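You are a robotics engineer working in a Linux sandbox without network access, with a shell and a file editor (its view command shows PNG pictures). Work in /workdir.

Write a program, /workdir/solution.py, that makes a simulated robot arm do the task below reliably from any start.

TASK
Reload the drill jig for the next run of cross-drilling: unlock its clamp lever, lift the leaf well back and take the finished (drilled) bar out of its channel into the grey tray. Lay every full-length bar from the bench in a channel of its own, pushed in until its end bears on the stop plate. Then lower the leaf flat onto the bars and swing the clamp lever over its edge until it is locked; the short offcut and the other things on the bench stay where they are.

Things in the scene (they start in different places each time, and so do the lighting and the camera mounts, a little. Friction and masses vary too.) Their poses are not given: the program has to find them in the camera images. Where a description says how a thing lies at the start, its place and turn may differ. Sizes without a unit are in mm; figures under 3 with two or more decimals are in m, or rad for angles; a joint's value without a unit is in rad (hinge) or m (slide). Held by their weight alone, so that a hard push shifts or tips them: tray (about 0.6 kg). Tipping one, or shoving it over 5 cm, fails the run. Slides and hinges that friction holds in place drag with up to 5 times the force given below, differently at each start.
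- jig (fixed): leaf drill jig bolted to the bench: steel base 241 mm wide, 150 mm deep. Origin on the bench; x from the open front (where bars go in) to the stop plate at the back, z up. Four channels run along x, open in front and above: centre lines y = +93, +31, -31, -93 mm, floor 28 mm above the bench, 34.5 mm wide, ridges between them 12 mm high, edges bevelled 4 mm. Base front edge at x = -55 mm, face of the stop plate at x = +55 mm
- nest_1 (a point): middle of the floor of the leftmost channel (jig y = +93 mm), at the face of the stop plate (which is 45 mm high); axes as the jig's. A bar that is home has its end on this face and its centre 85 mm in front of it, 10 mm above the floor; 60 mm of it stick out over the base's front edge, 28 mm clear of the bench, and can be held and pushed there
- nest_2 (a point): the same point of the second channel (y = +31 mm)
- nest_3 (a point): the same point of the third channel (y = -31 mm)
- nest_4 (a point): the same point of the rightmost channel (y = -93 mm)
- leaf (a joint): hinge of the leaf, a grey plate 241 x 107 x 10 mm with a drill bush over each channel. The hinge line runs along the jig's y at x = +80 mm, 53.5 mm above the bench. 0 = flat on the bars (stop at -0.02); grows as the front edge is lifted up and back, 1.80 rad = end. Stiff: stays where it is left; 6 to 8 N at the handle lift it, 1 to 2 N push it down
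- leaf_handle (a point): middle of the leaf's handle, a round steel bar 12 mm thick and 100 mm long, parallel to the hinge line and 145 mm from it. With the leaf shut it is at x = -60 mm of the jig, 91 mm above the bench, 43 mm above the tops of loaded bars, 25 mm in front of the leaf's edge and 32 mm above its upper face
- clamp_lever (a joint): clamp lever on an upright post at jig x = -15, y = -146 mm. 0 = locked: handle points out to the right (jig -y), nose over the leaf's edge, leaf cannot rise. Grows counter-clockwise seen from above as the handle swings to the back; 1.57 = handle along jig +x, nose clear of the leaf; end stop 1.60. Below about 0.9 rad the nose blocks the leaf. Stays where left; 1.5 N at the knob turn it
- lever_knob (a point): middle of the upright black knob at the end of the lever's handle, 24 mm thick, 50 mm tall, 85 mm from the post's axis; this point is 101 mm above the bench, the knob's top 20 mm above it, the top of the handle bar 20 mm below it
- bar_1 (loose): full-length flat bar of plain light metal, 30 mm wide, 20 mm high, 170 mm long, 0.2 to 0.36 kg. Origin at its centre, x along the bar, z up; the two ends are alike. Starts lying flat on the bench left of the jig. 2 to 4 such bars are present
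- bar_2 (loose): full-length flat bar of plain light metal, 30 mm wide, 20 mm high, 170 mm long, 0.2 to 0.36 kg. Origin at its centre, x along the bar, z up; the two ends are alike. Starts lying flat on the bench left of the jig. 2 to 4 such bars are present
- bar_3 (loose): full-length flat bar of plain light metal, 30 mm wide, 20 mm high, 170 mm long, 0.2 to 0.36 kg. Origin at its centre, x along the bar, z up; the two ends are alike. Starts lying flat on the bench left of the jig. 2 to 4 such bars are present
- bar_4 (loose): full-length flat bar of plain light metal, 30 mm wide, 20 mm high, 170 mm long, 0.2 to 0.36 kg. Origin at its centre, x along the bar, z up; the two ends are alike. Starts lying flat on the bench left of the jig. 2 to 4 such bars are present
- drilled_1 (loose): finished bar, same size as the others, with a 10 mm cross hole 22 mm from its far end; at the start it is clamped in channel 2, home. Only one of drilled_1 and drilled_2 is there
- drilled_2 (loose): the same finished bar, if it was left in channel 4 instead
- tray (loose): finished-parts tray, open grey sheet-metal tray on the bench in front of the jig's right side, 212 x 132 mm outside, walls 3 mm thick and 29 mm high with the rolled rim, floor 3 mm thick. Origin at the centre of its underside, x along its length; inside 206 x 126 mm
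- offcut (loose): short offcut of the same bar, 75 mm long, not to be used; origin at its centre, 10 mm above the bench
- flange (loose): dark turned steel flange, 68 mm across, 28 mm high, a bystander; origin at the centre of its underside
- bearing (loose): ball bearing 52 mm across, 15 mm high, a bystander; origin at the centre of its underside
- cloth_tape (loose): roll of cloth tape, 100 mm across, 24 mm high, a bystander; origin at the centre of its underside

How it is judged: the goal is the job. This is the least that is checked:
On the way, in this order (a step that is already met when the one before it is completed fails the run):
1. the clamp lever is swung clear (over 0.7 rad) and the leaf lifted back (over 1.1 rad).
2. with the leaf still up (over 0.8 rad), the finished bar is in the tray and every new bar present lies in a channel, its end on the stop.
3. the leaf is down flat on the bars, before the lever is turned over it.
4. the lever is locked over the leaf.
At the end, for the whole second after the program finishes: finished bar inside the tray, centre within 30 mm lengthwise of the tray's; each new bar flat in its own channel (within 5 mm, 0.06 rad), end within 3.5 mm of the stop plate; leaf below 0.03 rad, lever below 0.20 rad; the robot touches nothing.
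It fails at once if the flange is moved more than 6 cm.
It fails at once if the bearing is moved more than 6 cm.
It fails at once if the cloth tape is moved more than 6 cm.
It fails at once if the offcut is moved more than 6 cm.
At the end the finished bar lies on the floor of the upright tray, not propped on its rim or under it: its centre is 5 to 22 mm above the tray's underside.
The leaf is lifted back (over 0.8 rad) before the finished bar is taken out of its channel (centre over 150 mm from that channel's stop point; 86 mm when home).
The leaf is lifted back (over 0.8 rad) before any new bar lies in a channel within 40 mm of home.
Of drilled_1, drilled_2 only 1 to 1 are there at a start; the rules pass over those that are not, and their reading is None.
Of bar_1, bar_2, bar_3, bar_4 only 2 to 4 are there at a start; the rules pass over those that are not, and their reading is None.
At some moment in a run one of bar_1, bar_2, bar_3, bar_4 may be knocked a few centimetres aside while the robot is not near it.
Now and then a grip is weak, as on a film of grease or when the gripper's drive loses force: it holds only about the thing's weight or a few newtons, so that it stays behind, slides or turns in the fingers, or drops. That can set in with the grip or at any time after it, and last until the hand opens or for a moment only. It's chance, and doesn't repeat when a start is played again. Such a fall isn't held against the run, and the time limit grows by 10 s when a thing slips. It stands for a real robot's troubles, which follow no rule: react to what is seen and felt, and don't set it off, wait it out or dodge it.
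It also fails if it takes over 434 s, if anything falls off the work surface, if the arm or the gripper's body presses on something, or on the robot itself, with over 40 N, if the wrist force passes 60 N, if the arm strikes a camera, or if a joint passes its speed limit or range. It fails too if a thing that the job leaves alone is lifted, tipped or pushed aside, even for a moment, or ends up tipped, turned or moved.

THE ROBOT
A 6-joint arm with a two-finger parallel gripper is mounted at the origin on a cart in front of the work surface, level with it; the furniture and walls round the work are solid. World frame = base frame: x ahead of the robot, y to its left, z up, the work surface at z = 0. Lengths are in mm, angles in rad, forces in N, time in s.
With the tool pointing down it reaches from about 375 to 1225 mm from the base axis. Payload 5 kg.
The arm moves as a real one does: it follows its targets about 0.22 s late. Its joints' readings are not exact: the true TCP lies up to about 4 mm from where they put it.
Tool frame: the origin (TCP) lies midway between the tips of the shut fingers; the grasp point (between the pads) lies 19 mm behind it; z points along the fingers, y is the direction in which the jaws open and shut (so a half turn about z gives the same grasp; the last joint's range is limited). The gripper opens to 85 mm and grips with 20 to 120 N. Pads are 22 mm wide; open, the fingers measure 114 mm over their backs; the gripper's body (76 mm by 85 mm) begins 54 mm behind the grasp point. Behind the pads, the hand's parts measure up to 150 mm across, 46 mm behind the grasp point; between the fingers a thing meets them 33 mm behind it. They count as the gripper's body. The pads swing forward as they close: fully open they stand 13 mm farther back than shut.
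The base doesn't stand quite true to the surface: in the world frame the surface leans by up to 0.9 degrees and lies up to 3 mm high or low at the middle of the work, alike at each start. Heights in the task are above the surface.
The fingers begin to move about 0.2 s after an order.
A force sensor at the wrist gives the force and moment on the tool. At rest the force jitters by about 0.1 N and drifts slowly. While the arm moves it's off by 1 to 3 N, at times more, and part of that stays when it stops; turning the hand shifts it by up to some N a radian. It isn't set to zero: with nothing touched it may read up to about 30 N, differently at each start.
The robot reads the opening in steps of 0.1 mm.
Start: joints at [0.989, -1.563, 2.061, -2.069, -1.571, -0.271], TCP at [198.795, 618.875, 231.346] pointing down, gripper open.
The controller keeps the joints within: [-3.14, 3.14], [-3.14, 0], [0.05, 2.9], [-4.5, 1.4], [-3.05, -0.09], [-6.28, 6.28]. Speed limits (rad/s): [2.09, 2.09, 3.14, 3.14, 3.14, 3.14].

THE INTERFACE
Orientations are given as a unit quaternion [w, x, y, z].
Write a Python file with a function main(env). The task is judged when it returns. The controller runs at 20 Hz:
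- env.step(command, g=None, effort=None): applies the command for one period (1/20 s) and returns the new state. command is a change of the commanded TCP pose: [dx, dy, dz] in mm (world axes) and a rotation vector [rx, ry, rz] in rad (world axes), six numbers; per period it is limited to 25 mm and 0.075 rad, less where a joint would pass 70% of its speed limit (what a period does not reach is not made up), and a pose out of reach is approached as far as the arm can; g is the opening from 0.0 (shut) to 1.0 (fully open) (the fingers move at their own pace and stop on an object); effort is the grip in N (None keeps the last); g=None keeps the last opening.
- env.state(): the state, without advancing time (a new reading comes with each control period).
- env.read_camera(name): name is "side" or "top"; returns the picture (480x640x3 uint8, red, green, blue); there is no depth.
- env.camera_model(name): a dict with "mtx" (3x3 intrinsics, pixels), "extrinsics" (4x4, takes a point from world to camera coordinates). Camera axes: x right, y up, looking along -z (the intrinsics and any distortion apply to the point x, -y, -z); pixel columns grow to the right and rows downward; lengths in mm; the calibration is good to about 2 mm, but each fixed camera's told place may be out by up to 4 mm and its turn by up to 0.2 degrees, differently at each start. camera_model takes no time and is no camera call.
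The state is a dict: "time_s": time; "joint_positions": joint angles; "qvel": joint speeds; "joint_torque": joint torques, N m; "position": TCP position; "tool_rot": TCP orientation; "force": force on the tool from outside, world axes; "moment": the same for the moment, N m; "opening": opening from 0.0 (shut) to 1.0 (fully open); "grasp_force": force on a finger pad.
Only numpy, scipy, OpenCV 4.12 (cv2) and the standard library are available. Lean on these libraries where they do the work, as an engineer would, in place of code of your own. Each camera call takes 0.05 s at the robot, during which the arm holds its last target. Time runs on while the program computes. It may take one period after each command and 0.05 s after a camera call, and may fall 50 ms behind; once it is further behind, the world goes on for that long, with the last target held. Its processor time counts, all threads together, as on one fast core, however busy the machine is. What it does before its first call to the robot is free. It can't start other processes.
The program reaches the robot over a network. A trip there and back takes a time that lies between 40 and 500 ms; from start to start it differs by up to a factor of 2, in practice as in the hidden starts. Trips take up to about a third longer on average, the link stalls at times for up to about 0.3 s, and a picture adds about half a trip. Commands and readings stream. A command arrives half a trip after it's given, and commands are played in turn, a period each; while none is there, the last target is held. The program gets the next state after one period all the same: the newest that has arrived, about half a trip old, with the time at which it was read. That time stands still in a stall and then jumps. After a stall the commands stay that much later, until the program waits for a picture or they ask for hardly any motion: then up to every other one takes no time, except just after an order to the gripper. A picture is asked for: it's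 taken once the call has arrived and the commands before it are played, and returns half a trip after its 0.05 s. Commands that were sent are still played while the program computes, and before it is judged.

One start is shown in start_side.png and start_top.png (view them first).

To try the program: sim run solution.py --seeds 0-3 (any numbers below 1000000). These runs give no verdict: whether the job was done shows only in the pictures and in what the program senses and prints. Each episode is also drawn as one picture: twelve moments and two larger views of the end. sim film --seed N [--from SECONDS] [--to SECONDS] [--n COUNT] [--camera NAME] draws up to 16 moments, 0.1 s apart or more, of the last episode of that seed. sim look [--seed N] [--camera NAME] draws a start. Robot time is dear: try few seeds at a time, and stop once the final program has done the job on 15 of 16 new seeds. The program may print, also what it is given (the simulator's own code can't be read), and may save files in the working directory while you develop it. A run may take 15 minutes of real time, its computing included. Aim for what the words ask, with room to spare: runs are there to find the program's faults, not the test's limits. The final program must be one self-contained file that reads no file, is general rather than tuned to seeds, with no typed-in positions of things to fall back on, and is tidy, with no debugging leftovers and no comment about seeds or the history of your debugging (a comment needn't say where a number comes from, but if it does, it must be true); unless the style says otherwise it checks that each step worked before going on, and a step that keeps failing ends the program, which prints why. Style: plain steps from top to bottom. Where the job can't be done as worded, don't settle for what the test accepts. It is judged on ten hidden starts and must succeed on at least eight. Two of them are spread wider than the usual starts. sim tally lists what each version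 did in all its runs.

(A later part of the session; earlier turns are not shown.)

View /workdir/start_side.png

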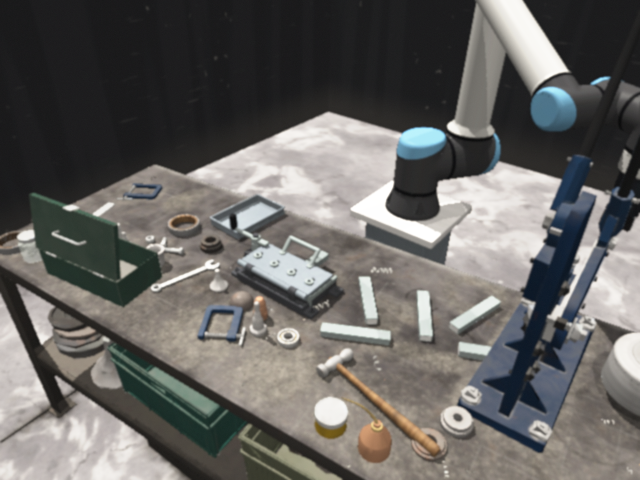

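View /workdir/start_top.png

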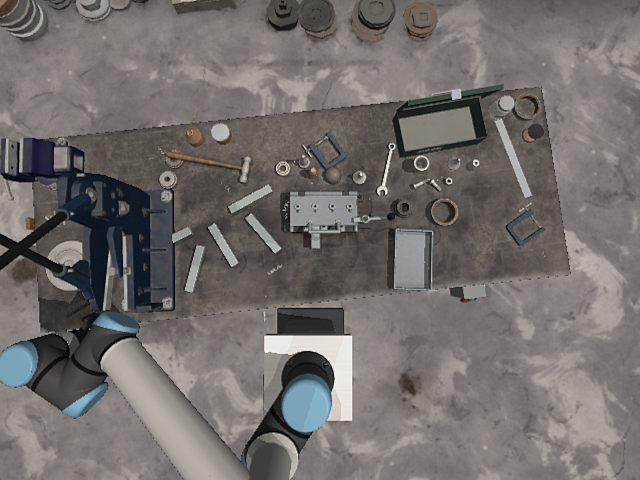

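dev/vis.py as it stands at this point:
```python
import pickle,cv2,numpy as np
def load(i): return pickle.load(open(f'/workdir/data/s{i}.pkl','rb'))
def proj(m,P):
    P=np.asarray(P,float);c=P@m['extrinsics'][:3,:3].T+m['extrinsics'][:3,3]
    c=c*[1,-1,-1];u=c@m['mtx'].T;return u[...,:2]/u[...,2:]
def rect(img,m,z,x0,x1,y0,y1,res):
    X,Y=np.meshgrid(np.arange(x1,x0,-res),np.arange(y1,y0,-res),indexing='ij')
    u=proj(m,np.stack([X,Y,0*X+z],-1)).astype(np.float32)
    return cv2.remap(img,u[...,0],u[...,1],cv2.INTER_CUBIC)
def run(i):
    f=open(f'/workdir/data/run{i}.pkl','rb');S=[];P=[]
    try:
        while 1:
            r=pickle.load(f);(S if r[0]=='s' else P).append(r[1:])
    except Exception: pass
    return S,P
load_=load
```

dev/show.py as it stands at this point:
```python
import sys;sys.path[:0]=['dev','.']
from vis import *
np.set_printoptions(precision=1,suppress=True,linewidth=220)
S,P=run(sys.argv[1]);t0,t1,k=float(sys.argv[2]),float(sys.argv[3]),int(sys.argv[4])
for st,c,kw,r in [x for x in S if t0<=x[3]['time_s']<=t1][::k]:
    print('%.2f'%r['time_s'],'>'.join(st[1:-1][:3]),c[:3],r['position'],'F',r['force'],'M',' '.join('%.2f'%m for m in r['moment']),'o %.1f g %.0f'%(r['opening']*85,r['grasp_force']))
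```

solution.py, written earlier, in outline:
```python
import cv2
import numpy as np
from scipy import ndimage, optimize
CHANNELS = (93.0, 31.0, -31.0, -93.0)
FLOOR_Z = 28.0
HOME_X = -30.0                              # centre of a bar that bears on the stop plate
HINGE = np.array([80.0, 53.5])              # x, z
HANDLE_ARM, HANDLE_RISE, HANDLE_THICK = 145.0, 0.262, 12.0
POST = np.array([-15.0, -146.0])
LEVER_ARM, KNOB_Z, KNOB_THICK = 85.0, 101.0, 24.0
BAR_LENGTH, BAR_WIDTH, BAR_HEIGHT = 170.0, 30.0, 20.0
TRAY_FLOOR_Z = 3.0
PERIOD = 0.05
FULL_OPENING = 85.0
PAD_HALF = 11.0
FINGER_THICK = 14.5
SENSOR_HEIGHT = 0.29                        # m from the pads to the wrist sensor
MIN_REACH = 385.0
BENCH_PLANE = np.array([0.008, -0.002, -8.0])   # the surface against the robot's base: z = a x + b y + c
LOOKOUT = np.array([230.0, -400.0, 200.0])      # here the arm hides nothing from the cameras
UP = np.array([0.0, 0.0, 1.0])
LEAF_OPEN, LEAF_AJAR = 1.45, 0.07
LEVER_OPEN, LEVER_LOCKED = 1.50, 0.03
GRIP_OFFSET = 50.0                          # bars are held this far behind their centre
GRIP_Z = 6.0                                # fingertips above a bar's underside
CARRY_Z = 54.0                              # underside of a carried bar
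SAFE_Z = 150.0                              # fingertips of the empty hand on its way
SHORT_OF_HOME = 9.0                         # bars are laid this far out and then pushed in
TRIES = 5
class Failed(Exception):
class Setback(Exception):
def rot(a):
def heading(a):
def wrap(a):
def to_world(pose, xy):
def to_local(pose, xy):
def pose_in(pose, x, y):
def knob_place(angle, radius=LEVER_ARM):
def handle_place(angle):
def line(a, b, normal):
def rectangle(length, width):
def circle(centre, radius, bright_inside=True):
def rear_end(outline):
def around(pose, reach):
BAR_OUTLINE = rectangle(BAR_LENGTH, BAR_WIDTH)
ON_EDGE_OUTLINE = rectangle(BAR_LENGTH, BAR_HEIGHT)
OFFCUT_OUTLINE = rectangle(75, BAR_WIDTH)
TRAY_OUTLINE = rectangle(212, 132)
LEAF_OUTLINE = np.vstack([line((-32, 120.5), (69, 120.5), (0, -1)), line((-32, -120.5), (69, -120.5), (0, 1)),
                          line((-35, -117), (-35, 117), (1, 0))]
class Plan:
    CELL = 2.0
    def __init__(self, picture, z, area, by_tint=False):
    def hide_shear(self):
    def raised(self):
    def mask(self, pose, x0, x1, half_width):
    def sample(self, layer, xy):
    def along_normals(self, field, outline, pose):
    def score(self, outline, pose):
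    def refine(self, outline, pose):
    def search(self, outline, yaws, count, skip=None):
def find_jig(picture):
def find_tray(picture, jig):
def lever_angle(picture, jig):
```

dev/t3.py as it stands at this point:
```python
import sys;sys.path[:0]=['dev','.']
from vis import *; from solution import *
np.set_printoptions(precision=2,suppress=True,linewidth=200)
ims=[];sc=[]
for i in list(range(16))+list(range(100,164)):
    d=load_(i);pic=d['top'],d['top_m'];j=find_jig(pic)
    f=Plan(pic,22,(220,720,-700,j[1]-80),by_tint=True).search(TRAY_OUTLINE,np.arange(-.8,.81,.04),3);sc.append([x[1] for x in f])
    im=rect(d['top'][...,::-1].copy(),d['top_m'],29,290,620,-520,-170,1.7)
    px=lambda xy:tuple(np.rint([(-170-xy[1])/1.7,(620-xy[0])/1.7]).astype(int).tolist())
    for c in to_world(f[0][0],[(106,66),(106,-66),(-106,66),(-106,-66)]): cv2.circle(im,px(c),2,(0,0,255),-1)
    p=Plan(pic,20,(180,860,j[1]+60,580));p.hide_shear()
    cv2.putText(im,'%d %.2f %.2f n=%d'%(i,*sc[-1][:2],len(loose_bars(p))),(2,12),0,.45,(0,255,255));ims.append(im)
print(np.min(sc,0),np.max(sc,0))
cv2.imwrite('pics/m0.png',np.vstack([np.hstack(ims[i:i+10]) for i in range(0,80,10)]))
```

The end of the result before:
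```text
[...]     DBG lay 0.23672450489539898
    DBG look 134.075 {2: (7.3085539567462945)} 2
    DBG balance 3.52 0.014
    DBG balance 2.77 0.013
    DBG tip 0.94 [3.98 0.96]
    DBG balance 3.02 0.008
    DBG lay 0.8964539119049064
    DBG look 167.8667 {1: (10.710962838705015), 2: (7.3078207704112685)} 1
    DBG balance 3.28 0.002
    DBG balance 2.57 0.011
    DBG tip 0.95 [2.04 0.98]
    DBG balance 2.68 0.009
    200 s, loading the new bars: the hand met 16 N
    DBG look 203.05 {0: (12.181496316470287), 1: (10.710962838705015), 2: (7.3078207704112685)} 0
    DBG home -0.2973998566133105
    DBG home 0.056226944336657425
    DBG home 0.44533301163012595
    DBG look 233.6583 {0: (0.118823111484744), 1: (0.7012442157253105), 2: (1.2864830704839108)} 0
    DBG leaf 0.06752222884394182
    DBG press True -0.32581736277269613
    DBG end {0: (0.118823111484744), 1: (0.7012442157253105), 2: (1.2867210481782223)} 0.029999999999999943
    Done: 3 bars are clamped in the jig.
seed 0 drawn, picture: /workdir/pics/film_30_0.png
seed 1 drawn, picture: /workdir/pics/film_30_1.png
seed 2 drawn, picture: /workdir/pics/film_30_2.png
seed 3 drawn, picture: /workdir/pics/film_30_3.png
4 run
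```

```bash
cd /workdir; cat > dev/t4.py <<'E'
import sys;sys.path[:0]=['dev','.']
from vis import *; from solution import *
np.set_printoptions(precision=2,suppress=True,linewidth=200)
for i in (105,124,149):
    d=load_(i);pic=d['top'],d['top_m'];c=Cell(pic);p=bench_plan(pic)
    print(i,[(b.round(1),round(p.score(BAR_OUTLINE,b),2)) for b in plain_bars(p,c.covered(p,[],[c.finished_channel],2)|c.in_tray)])
E
python3 dev/t4.py; python3 dev/show.py 2 76 89 6;python3 dev/show.py 2 110 116 4; python3 dev/show.py 3 196 200 3
cat > dev/pics.py <<'E'
import sys;sys.path[:0]=['dev','.']
from vis import *
ims=[]
for a in sys.argv[1:]:
    s,*ts=a.split(':');S,P=run(s)
    for t in ts:
        n='side' if t[0]=='s' else 'top';t=float(t.lstrip('s'))
        p=min([p for p in P if p[0]==n],key=lambda p:abs(p[3]['time_s']-t))
        im=cv2.resize(p[1][150:330,165:475,::-1] if n=='top' else p[1][180:360,200:510,::-1],None,fx=2,fy=2,interpolation=cv2.INTER_CUBIC)
        cv2.putText(im,'%s t=%.0f'%(s,p[3]['time_s']),(4,16),0,.55,(0,255,255));ims.append(im)
while len(ims)%3: ims.append(0*ims[0])
cv2.imwrite('pics/m0.png',np.vstack([np.hstack(ims[i:i+3]) for i in range(0,len(ims),3)]))
E
python3 dev/pics.py 0:90:107:125:145:177:s178:s184 2:92
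```

View /workdir/pics/m0.png

```text
105 [(array([380.1, 437. ,  -0. ]), np.float64(0.96)), (array([593.7, 398.6,   2.6]), np.float64(0.95)), (array([385.3, 282.7,   0.5]), np.float64(0.95)), (array([232. , -35.1,   1.6]), np.float64(0.81))]
124 [(array([399. , 155.2,   0.7]), np.float64(0.96)), (array([591.7, 160.8,   0.5]), np.float64(0.95)), (array([233. , -45. ,   1.6]), np.float64(0.82))]
149 [(array([407.7, 229.3,   2.5]), np.float64(0.96)), (array([593.6, 188.4,   1.1]), np.float64(0.95)), (array([241. , -45. ,   1.6]), np.float64(0.8))]
76.01 unload_finished_bar:878>retry:575>step:864 [ 461.5 -169.5   29.8] [ 461.5 -169.4   29.8] F [-0.9 -2.5 -7.3] M 0.13 -0.03 -0.00 o 44.0 g 0
76.29 unload_finished_bar:878>retry:575>step:864 [ 461.5 -169.5   29.8] [ 461.5 -169.4   29.8] F [-0.8 -2.5 -7.2] M 0.12 -0.03 -0.00 o 44.0 g 0
76.62 unload_finished_bar:878>retry:575>step:864 [ 461.5 -169.5   29.8] [ 461.5 -169.5   29.8] F [-1.1 -2.4 -7.4] M 0.12 -0.03 -0.00 o 41.6 g 0
76.92 unload_finished_bar:878>retry:575>step:864 [ 461.5 -169.5   29.8] [ 461.6 -169.6   30. ] F [-4.5 -0.6  0.8] M 0.52 0.68 0.03 o 27.3 g 100
77.16 unload_finished_bar:878>retry:575>step:864 [ 461.5 -169.5   29.8] [ 461.6 -169.6   30. ] F [-4.2 -0.6  0.7] M 0.51 0.67 0.02 o 27.3 g 100
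77.53 unload_finished_bar:878>retry:575>step:864 [ 461.5 -169.5   39.4] [ 461.6 -169.6   30. ] F [-4.4 -0.6  0.7] M 0.51 0.68 0.03 o 27.3 g 100
77.81 unload_finished_bar:878>retry:575>step:864 [ 461.5 -169.5   55.3] [ 461.6 -169.6   30.2] F [ 0.2 -2.  -4.9] M 0.11 -0.31 -0.00 o 27.3 g 100
78.11 unload_finished_bar:878>retry:575>step:864 [ 461.5 -169.5   55.8] [ 461.3 -169.3   39.6] F [ -0.4  -2.4 -11.5] M 0.15 0.11 -0.01 o 27.3 g 99
78.32 unload_finished_bar:878>retry:575>step:864 [ 461.5 -169.5   55.8] [ 461.4 -169.4   50.5] F [ -0.8  -2.  -10.1] M 0.15 0.11 0.00 o 27.3 g 99
78.66 unload_finished_bar:878>retry:575>step:864 [ 461.5 -169.5   55.8] [ 461.3 -169.3   55.4] F [ -0.6  -2.5 -10.8] M 0.15 0.10 -0.01 o 27.3 g 99
79.03 unload_finished_bar:878>retry:575>step:864 [ 461.5 -169.5   55.8] [ 461.3 -169.3   55.6] F [ -0.6  -2.2 -10.9] M 0.15 0.11 -0.00 o 27.3 g 99
79.33 unload_finished_bar:878>retry:575>step:867 [ 439.5 -165.7   55.7] [ 461.3 -169.3   55.6] F [ -0.6  -2.2 -10.7] M 0.15 0.11 -0.01 o 27.3 g 99
79.61 unload_finished_bar:878>retry:575>step:867 [ 391.8 -157.6   55.5] [ 460.1 -169.1   55.6] F [ -0.6  -2.1 -10.8] M 0.13 0.06 -0.01 o 27.3 g 99
79.89 unload_finished_bar:878>retry:575>step:867 [ 357.6 -151.8   55.3] [ 441.  -166.1   55.7] F [ -1.4  -2.5 -10.7] M 0.13 0.01 0.00 o 27.3 g 99
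80.22 unload_finished_bar:878>retry:575>step:868 [ 355.  -153.2   55.3] [ 394.5 -158.4   55.7] F [ -0.3  -3.1 -11.1] M 0.15 0.14 -0.00 o 27.3 g 99
80.50 unload_finished_bar:878>retry:575>step:868 [ 355.8 -162.    55.4] [ 363.1 -152.8   55.4] F [ -1.4  -3.2 -10.1] M 0.18 0.24 -0.00 o 27.3 g 99
80.80 unload_finished_bar:878>retry:575>step:868 [ 360.1 -175.5   55.5] [ 355.4 -153.    55.2] F [ -0.9  -2.2 -10.2] M 0.16 0.13 -0.00 o 27.3 g 99
81.07 unload_finished_bar:878>retry:575>step:868 [ 368.5 -188.8   55.6] [ 355.5 -159.4   55.2] F [-1.2 -2.  -9.8] M 0.14 0.14 -0.01 o 27.3 g 99
81.37 unload_finished_bar:878>retry:575>step:868 [ 377.6 -197.8   55.7] [ 358.8 -171.8   55.3] F [-1.8 -0.6 -9.6] M 0.09 0.17 -0.02 o 27.3 g 99
81.68 unload_finished_bar:878>retry:575>step:868 [ 382.3 -201.2   55.8] [ 366.6 -185.9   55.5] F [ -0.   -1.7 -10.2] M 0.03 0.18 -0.02 o 27.3 g 99
81.94 unload_finished_bar:878>retry:575>step:869 [ 379.7 -216.7   55.8] [ 374.4 -194.7   55.6] F [ -0.2  -2.2 -10.7] M -0.01 0.18 -0.02 o 27.3 g 99
82.28 unload_finished_bar:878>retry:575>step:869 [ 372.  -262.2   55.9] [ 381.1 -200.3   55.7] F [  0.1  -2.5 -10.3] M -0.02 0.16 -0.02 o 27.3 g 99
82.58 unload_finished_bar:878>retry:575>step:869 [ 365.4 -301.    56. ] [ 380.1 -213.    55.6] F [ -0.   -0.5 -11.8] M 0.08 0.17 -0.03 o 27.3 g 99
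82.90 unload_finished_bar:878>retry:575>step:870 [ 364.5 -309.    56. ] [ 373.4 -255.3   55.8] F [ -1.2  -1.6 -11.9] M -0.03 0.18 -0.02 o 27.3 g 99
83.17 unload_finished_bar:878>retry:575>step:870 [ 365.1 -325.3   56.2] [ 367.1 -292.1   55.9] F [-0.7 -2.2 -9.4] M -0.14 0.20 -0.02 o 27.3 g 99
83.48 unload_finished_bar:878>retry:575>step:870 [ 368.5 -349.3   56.4] [ 364.6 -307.3   55.9] F [  0.1  -1.5 -10.3] M -0.01 0.18 -0.02 o 27.3 g 99
83.83 unload_finished_bar:878>retry:575>step:870 [ 375.  -370.8   56.6] [ 365.1 -324.5   56. ] F [ -0.5  -1.  -10.9] M 0.03 0.19 -0.02 o 27.3 g 99
84.12 unload_finished_bar:878>retry:575>step:870 [ 380.1 -382.4   56.7] [ 368.3 -346.8   56.2] F [-1.4 -1.9 -9.7] M 0.04 0.18 -0.02 o 27.3 g 99
84.36 unload_finished_bar:878>retry:575>step:870 [ 380.5 -383.2   56.7] [ 372.9 -364.2   56.4] F [  0.3  -2.2 -10.7] M 0.06 0.17 -0.01 o 27.3 g 99
84.66 unload_finished_bar:878>retry:575>step:870 [ 380.5 -383.2   56.7] [ 378.4 -378.7   56.5] F [ 0.2 -3.3 -9.8] M 0.06 0.13 -0.02 o 27.3 g 99
84.99 unload_finished_bar:878>retry:575>step:874 [ 380.5 -383.2   56.7] [ 380.2 -382.8   56.5] F [ -0.7  -2.2 -10.9] M 0.12 0.14 -0.01 o 27.3 g 99
85.30 unload_finished_bar:878>retry:575>step:874 [ 380.5 -383.2   56.7] [ 380.3 -383.    56.5] F [ -0.3  -1.9 -10.7] M 0.12 0.15 0.00 o 27.3 g 99
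85.62 unload_finished_bar:878>retry:575>step:863 [ 380.5 -383.2   54.5] [ 380.3 -383.    56.5] F [ -0.4  -2.1 -10.7] M 0.12 0.14 -0.00 o 27.3 g 99
85.85 unload_finished_bar:878>retry:575>step:863 [ 380.5 -383.2   48. ] [ 380.3 -383.    56.5] F [ -0.5  -2.1 -10.7] M 0.13 0.14 -0.00 o 27.3 g 99
86.20 unload_finished_bar:878>retry:575>step:863 [ 380.5 -383.2   42.4] [ 380.4 -383.    54.3] F [ -0.7  -2.  -10.5] M 0.12 0.15 -0.01 o 27.3 g 99
86.47 unload_finished_bar:878>retry:575>step:863 [ 380.5 -383.2   41.6] [ 380.3 -383.    49.3] F [-0.1 -2.6 -9.9] M 0.12 0.14 -0.01 o 27.3 g 99
86.83 unload_finished_bar:878>retry:575>step:863 [ 380.5 -383.2   41.6] [ 380.3 -383.    43. ] F [ -0.8  -1.9 -10.6] M 0.12 0.14 -0.01 o 27.3 g 99
87.11 unload_finished_bar:878>retry:575>step:863 [ 380.5 -383.2   41.6] [ 380.3 -383.    41.5] F [ -0.4  -1.9 -10.2] M 0.12 0.14 -0.01 o 27.3 g 99
87.40 unload_finished_bar:878>retry:575>step:863 [ 380.5 -383.2   41.6] [ 380.3 -383.    41.4] F [ -0.4  -2.  -10.4] M 0.11 0.15 -0.00 o 27.3 g 99
87.73 unload_finished_bar:878>retry:575>step:859 [ 380.5 -383.2   43.1] [ 380.4 -383.2   41.6] F [-0.6 -2.1 -7.5] M 0.13 0.00 -0.01 o 44.0 g 0
87.92 unload_finished_bar:878>retry:575>step:859 [ 380.5 -383.2  102.3] [ 380.4 -383.2   41.6] F [-0.8 -2.2 -7.4] M 0.13 0.00 -0.01 o 44.0 g 0
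88.30 unload_finished_bar:878>retry:575>step:859 [ 380.5 -383.2  150. ] [ 380.3 -383.    47.2] F [ 0.1 -2.6 -9. ] M 0.14 0.01 -0.01 o 44.0 g 0
88.57 unload_finished_bar:878>retry:575>step:859 [ 328.5 -389.   167.3] [ 380.7 -383.8   92.9] F [ 0.  -3.4 -7.3] M 0.13 0.00 -0.00 o 44.0 g 0
88.86 unload_finished_bar:878>retry:575>step:859 [ 244.4 -398.4  195.2] [ 380.2 -383.9  141.2] F [ 0.1 -3.1 -6.7] M 0.14 -0.08 -0.00 o 44.0 g 0
110.03 unload_finished_bar:878>retry:575>step:870 [ 364.5 -314.5   55.7] [ 365.7 -299.1   55.5] F [ -0.4  -2.4 -10.3] M -0.03 0.17 -0.03 o 27.3 g 99
110.27 unload_finished_bar:878>retry:575>step:870 [ 365.2 -326.4   55.8] [ 364.7 -304.7   55.5] F [  0.2  -1.6 -10.5] M -0.02 0.18 -0.02 o 27.3 g 99
110.47 unload_finished_bar:878>retry:575>step:870 [ 367.2 -340.4   55.9] [ 364.4 -307.6   55.5] F [ -1.   -2.  -10.8] M 0.03 0.18 -0.03 o 27.3 g 99
110.63 unload_finished_bar:878>retry:575>step:870 [ 370.8 -353.9   56. ] [ 364.4 -312.6   55.5] F [  0.1  -2.1 -10.8] M 0.04 0.18 -0.02 o 27.3 g 99
110.86 unload_finished_bar:878>retry:575>step:870 [ 375.2 -364.8   56.2] [ 365.1 -324.4   55.6] F [ -0.2  -0.3 -11. ] M 0.04 0.18 -0.02 o 27.3 g 99
111.06 unload_finished_bar:878>retry:575>step:870 [ 378.5 -371.5   56.2] [ 367.  -337.8   55.8] F [ -1.5  -1.8 -11. ] M 0.05 0.18 -0.01 o 27.3 g 99
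111.24 unload_finished_bar:878>retry:575>step:870 [ 379.4 -373.1   56.2] [ 369.9 -350.1   55.9] F [-0.8 -1.5 -9.9] M 0.06 0.16 -0.01 o 27.3 g 99
111.47 unload_finished_bar:878>retry:575>step:870 [ 379.4 -373.1   56.2] [ 374.5 -362.7   56. ] F [-1.3 -3.  -9. ] M 0.07 0.14 -0.02 o 27.3 g 99
111.66 unload_finished_bar:878>retry:575>step:870 [ 379.4 -373.1   56.2] [ 377.6 -369.6   56.1] F [ -0.5  -1.8 -10.6] M 0.08 0.11 -0.02 o 27.3 g 99
111.87 unload_finished_bar:878>retry:575>step:870 [ 379.4 -373.1   56.2] [ 379.  -372.3   56.1] F [ -0.8  -2.3 -10.1] M 0.10 0.11 -0.01 o 27.3 g 99
112.07 unload_finished_bar:878>retry:575>step:874 [ 379.4 -373.1   56.2] [ 379.2 -372.8   56.1] F [ -0.5  -2.5 -10.1] M 0.13 0.13 -0.01 o 27.3 g 99
112.26 unload_finished_bar:878>retry:575>step:874 [ 379.4 -373.1   56.2] [ 379.3 -372.9   56.1] F [ -0.7  -2.3 -10.5] M 0.13 0.12 -0.01 o 27.3 g 99
112.46 unload_finished_bar:878>retry:575>step:875 [ 379.4 -373.1   56.1] [ 379.3 -372.9   56.1] F [ -0.7  -2.3 -10.4] M 0.13 0.13 -0.01 o 27.3 g 99
112.67 unload_finished_bar:878>retry:575>step:875 [ 379.4 -373.1   55.1] [ 379.3 -372.9   56.1] F [ -0.8  -2.2 -10.7] M 0.13 0.12 -0.01 o 27.3 g 99
112.84 unload_finished_bar:878>retry:575>step:875 [ 379.4 -373.1   53.2] [ 379.3 -372.9   56.1] F [ -0.7  -2.2 -10.5] M 0.13 0.12 -0.01 o 27.3 g 99
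113.04 unload_finished_bar:878>retry:575>step:875 [ 379.4 -373.1   50.4] [ 379.3 -372.9   55.8] F [ -0.9  -2.1 -10.4] M 0.13 0.12 -0.01 o 27.3 g 99
113.18 unload_finished_bar:878>retry:575>step:875 [ 379.4 -373.1   46.8] [ 379.3 -372.9   55.2] F [ -1.   -2.2 -10.3] M 0.12 0.13 -0.02 o 27.3 g 99
113.42 unload_finished_bar:878>retry:575>step:875 [ 379.4 -373.1   42.6] [ 379.3 -372.9   53.2] F [-0.7 -1.6 -9.9] M 0.13 0.12 -0.01 o 27.3 g 99
113.67 unload_finished_bar:878>retry:575>step:875 [ 379.4 -373.1   38. ] [ 379.3 -372.9   49.7] F [ -0.6  -1.9 -10.5] M 0.12 0.12 -0.00 o 27.3 g 99
113.83 unload_finished_bar:878>retry:575>step:875 [ 379.4 -373.1   33.1] [ 379.3 -372.9   46.9] F [-0.7 -2.4 -9.9] M 0.13 0.12 -0.02 o 27.3 g 99
114.06 unload_finished_bar:878>retry:575>step:875 [ 379.4 -373.1   28.2] [ 379.3 -372.9   42.6] F [ -1.   -2.2 -10.4] M 0.12 0.12 -0.01 o 27.3 g 99
114.22 unload_finished_bar:878>retry:575>step:875 [ 379.4 -373.1   23.4] [ 379.3 -372.9   39. ] F [ -0.6  -1.8 -10. ] M 0.13 0.13 -0.00 o 27.3 g 99
114.41 unload_finished_bar:878>retry:575>step:875 [ 379.4 -373.1   19. ] [ 379.3 -372.9   34.6] F [-0.5 -2.2 -9.9] M 0.12 0.12 -0.01 o 27.3 g 99
114.67 unload_finished_bar:878>retry:575>step:875 [ 379.4 -373.1   15.1] [ 379.3 -372.9   28.6] F [ -0.2  -2.3 -11.3] M 0.13 0.13 -0.01 o 27.3 g 99
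196.00 load_new_bars:949>retry:575>step:940 [480.9 114.2  56.1] [480.6 114.2  55.9] F [ 2.5 -0.3 -2.7] M -0.01 0.12 0.01 o 27.3 g 99
196.12 load_new_bars:949>retry:575>step:940 [480.9 114.2  56.1] [480.6 114.2  55.9] F [ 2.5 -0.2 -2.9] M -0.02 0.12 0.00 o 27.3 g 99
196.34 load_new_bars:949>retry:575>step:940 [480.9 114.2  55.1] [480.6 114.2  55.9] F [ 2.4 -0.1 -2.9] M -0.01 0.11 -0.00 o 27.3 g 99
196.50 load_new_bars:949>retry:575>step:940 [480.9 114.2  53.1] [480.6 114.2  55.9] F [ 2.3 -0.3 -2.9] M -0.02 0.12 0.00 o 27.3 g 99
196.63 load_new_bars:949>retry:575>step:940 [480.9 114.2  50.2] [480.6 114.2  55.9] F [ 2.4 -0.2 -2.8] M -0.01 0.12 -0.00 o 27.3 g 99
196.76 load_new_bars:949>retry:575>step:940 [480.9 114.2  46.7] [480.6 114.3  55.9] F [ 2.6 -0.2 -2.9] M -0.02 0.11 -0.00 o 27.3 g 99
196.96 load_new_bars:949>retry:575>step:940 [480.9 114.2  43. ] [480.8 114.2  55.3] F [ 2.  -0.2 -1.5] M -0.01 0.01 0.01 o 28.6 g 37
197.08 load_new_bars:949>retry:575>step:940 [480.9 114.2  39.4] [480.8 114.2  54. ] F [ 2.5 -0.5 -1.4] M -0.01 0.02 0.01 o 28.6 g 36
197.22 load_new_bars:949>retry:575>step:940 [480.9 114.2  36.3] [480.8 114.2  52. ] F [ 2.8 -0.5 -1.4] M -0.02 0.02 0.00 o 28.6 g 36
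197.28 load_new_bars:949>retry:575>step:940 [480.9 114.2  33.9] [480.8 114.2  50.7] F [ 2.2  0.2 -1.7] M -0.02 0.02 0.00 o 28.6 g 35
197.53 load_new_bars:949>retry:575>step:940 [480.9 114.2  32.6] [480.8 114.2  45.1] F [ 2.7  0.1 -1.1] M -0.02 0.02 0.00 o 28.6 g 33
197.68 load_new_bars:949>retry:575>step:940 [480.9 114.2  32.3] [480.8 114.2  41.5] F [ 3.2 -0.2 -2. ] M -0.01 0.01 -0.00 o 28.4 g 35
197.83 load_new_bars:949>retry:575>step:940 [480.9 114.2  32.3] [480.9 114.2  38.3] F [ 0.8 -0.1  6.9] M 0.03 0.41 0.01 o 27.6 g 54
198.01 load_new_bars:949>retry:575>step:940 [480.9 114.2  39.1] [481.5 114.1  35.7] F [-4.7  0.4 21.2] M 0.06 1.42 0.02 o 27.6 g 55
198.06 load_new_bars:949>retry:575>step:940 [480.9 114.2  39.1] [481.6 114.1  35.1] F [-5.8  0.7 24.8] M 0.07 1.76 0.02 o 27.6 g 55
198.27 load_new_bars:949>retry:575>step:940 [480.9 114.2  39.1] [481.6 114.1  33.5] F [-4.6 -1.  22.4] M -0.10 1.55 0.00 o 27.6 g 56
198.45 load_new_bars:949>retry:575>step:940 [480.9 114.2  39.1] [481.6 114.1  33.3] F [-1.1  0.4 18.1] M 0.22 0.57 0.03 o 27.6 g 56
198.58 load_new_bars:949>retry:575>step:940 [480.9 114.2  39.1] [481.5 114.1  36.6] F [ 3.2 -0.4  1. ] M -0.01 -0.20 -0.00 o 27.6 g 55
198.68 load_new_bars:949>retry:575>step:940 [480.9 114.2  39.1] [480.9 114.2  37.7] F [ 2.5  0.2 -3.2] M -0.01 0.14 0.00 o 27.6 g 54
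198.82 load_new_bars:949>retry:575>step:940 [480.9 114.2  39.1] [480.7 114.2  38.5] F [ 2.7 -0.5 -2.8] M -0.02 0.11 0.01 o 27.6 g 54
199.04 load_new_bars:949>retry:575>step:940 [480.9 114.2  39.1] [480.7 114.2  38.8] F [ 2.7 -0.3 -3. ] M -0.02 0.11 0.01 o 27.6 g 54
199.21 load_new_bars:949>retry:575>step:940 [480.9 114.2  39.1] [480.6 114.2  38.8] F [ 2.7 -0.3 -3.1] M -0.01 0.11 0.00 o 27.6 g 54
199.32 load_new_bars:949>retry:575>step:940 [480.9 114.2  39.1] [480.7 114.2  38.9] F [ 2.7 -0.3 -2.9] M -0.02 0.12 0.00 o 27.6 g 54
199.49 load_new_bars:949>retry:575>step:940 [480.9 114.2  39.1] [480.6 114.2  38.9] F [ 2.7 -0.4 -2.9] M -0.02 0.11 -0.00 o 27.6 g 54
199.66 load_new_bars:949>retry:575>step:940 [480.9 114.2  39.1] [480.8 114.2  39. ] F [ 2.8 -0.2 -0.1] M -0.01 -0.03 0.01 o 38.3 g 0
199.80 load_new_bars:949>retry:575>step:940 [480.9 114.2  39.1] [480.9 114.2  39.1] F [ 2.8 -0.3 -0. ] M -0.01 -0.02 0.01 o 53.9 g 0
199.95 load_new_bars:949>retry:575>step:926 [480.9 114.2  53. ] [480.9 114.2  39.1] F [ 2.9 -0.3 -0.2] M -0.01 -0.03 0.01 o 54.0 g 0
```

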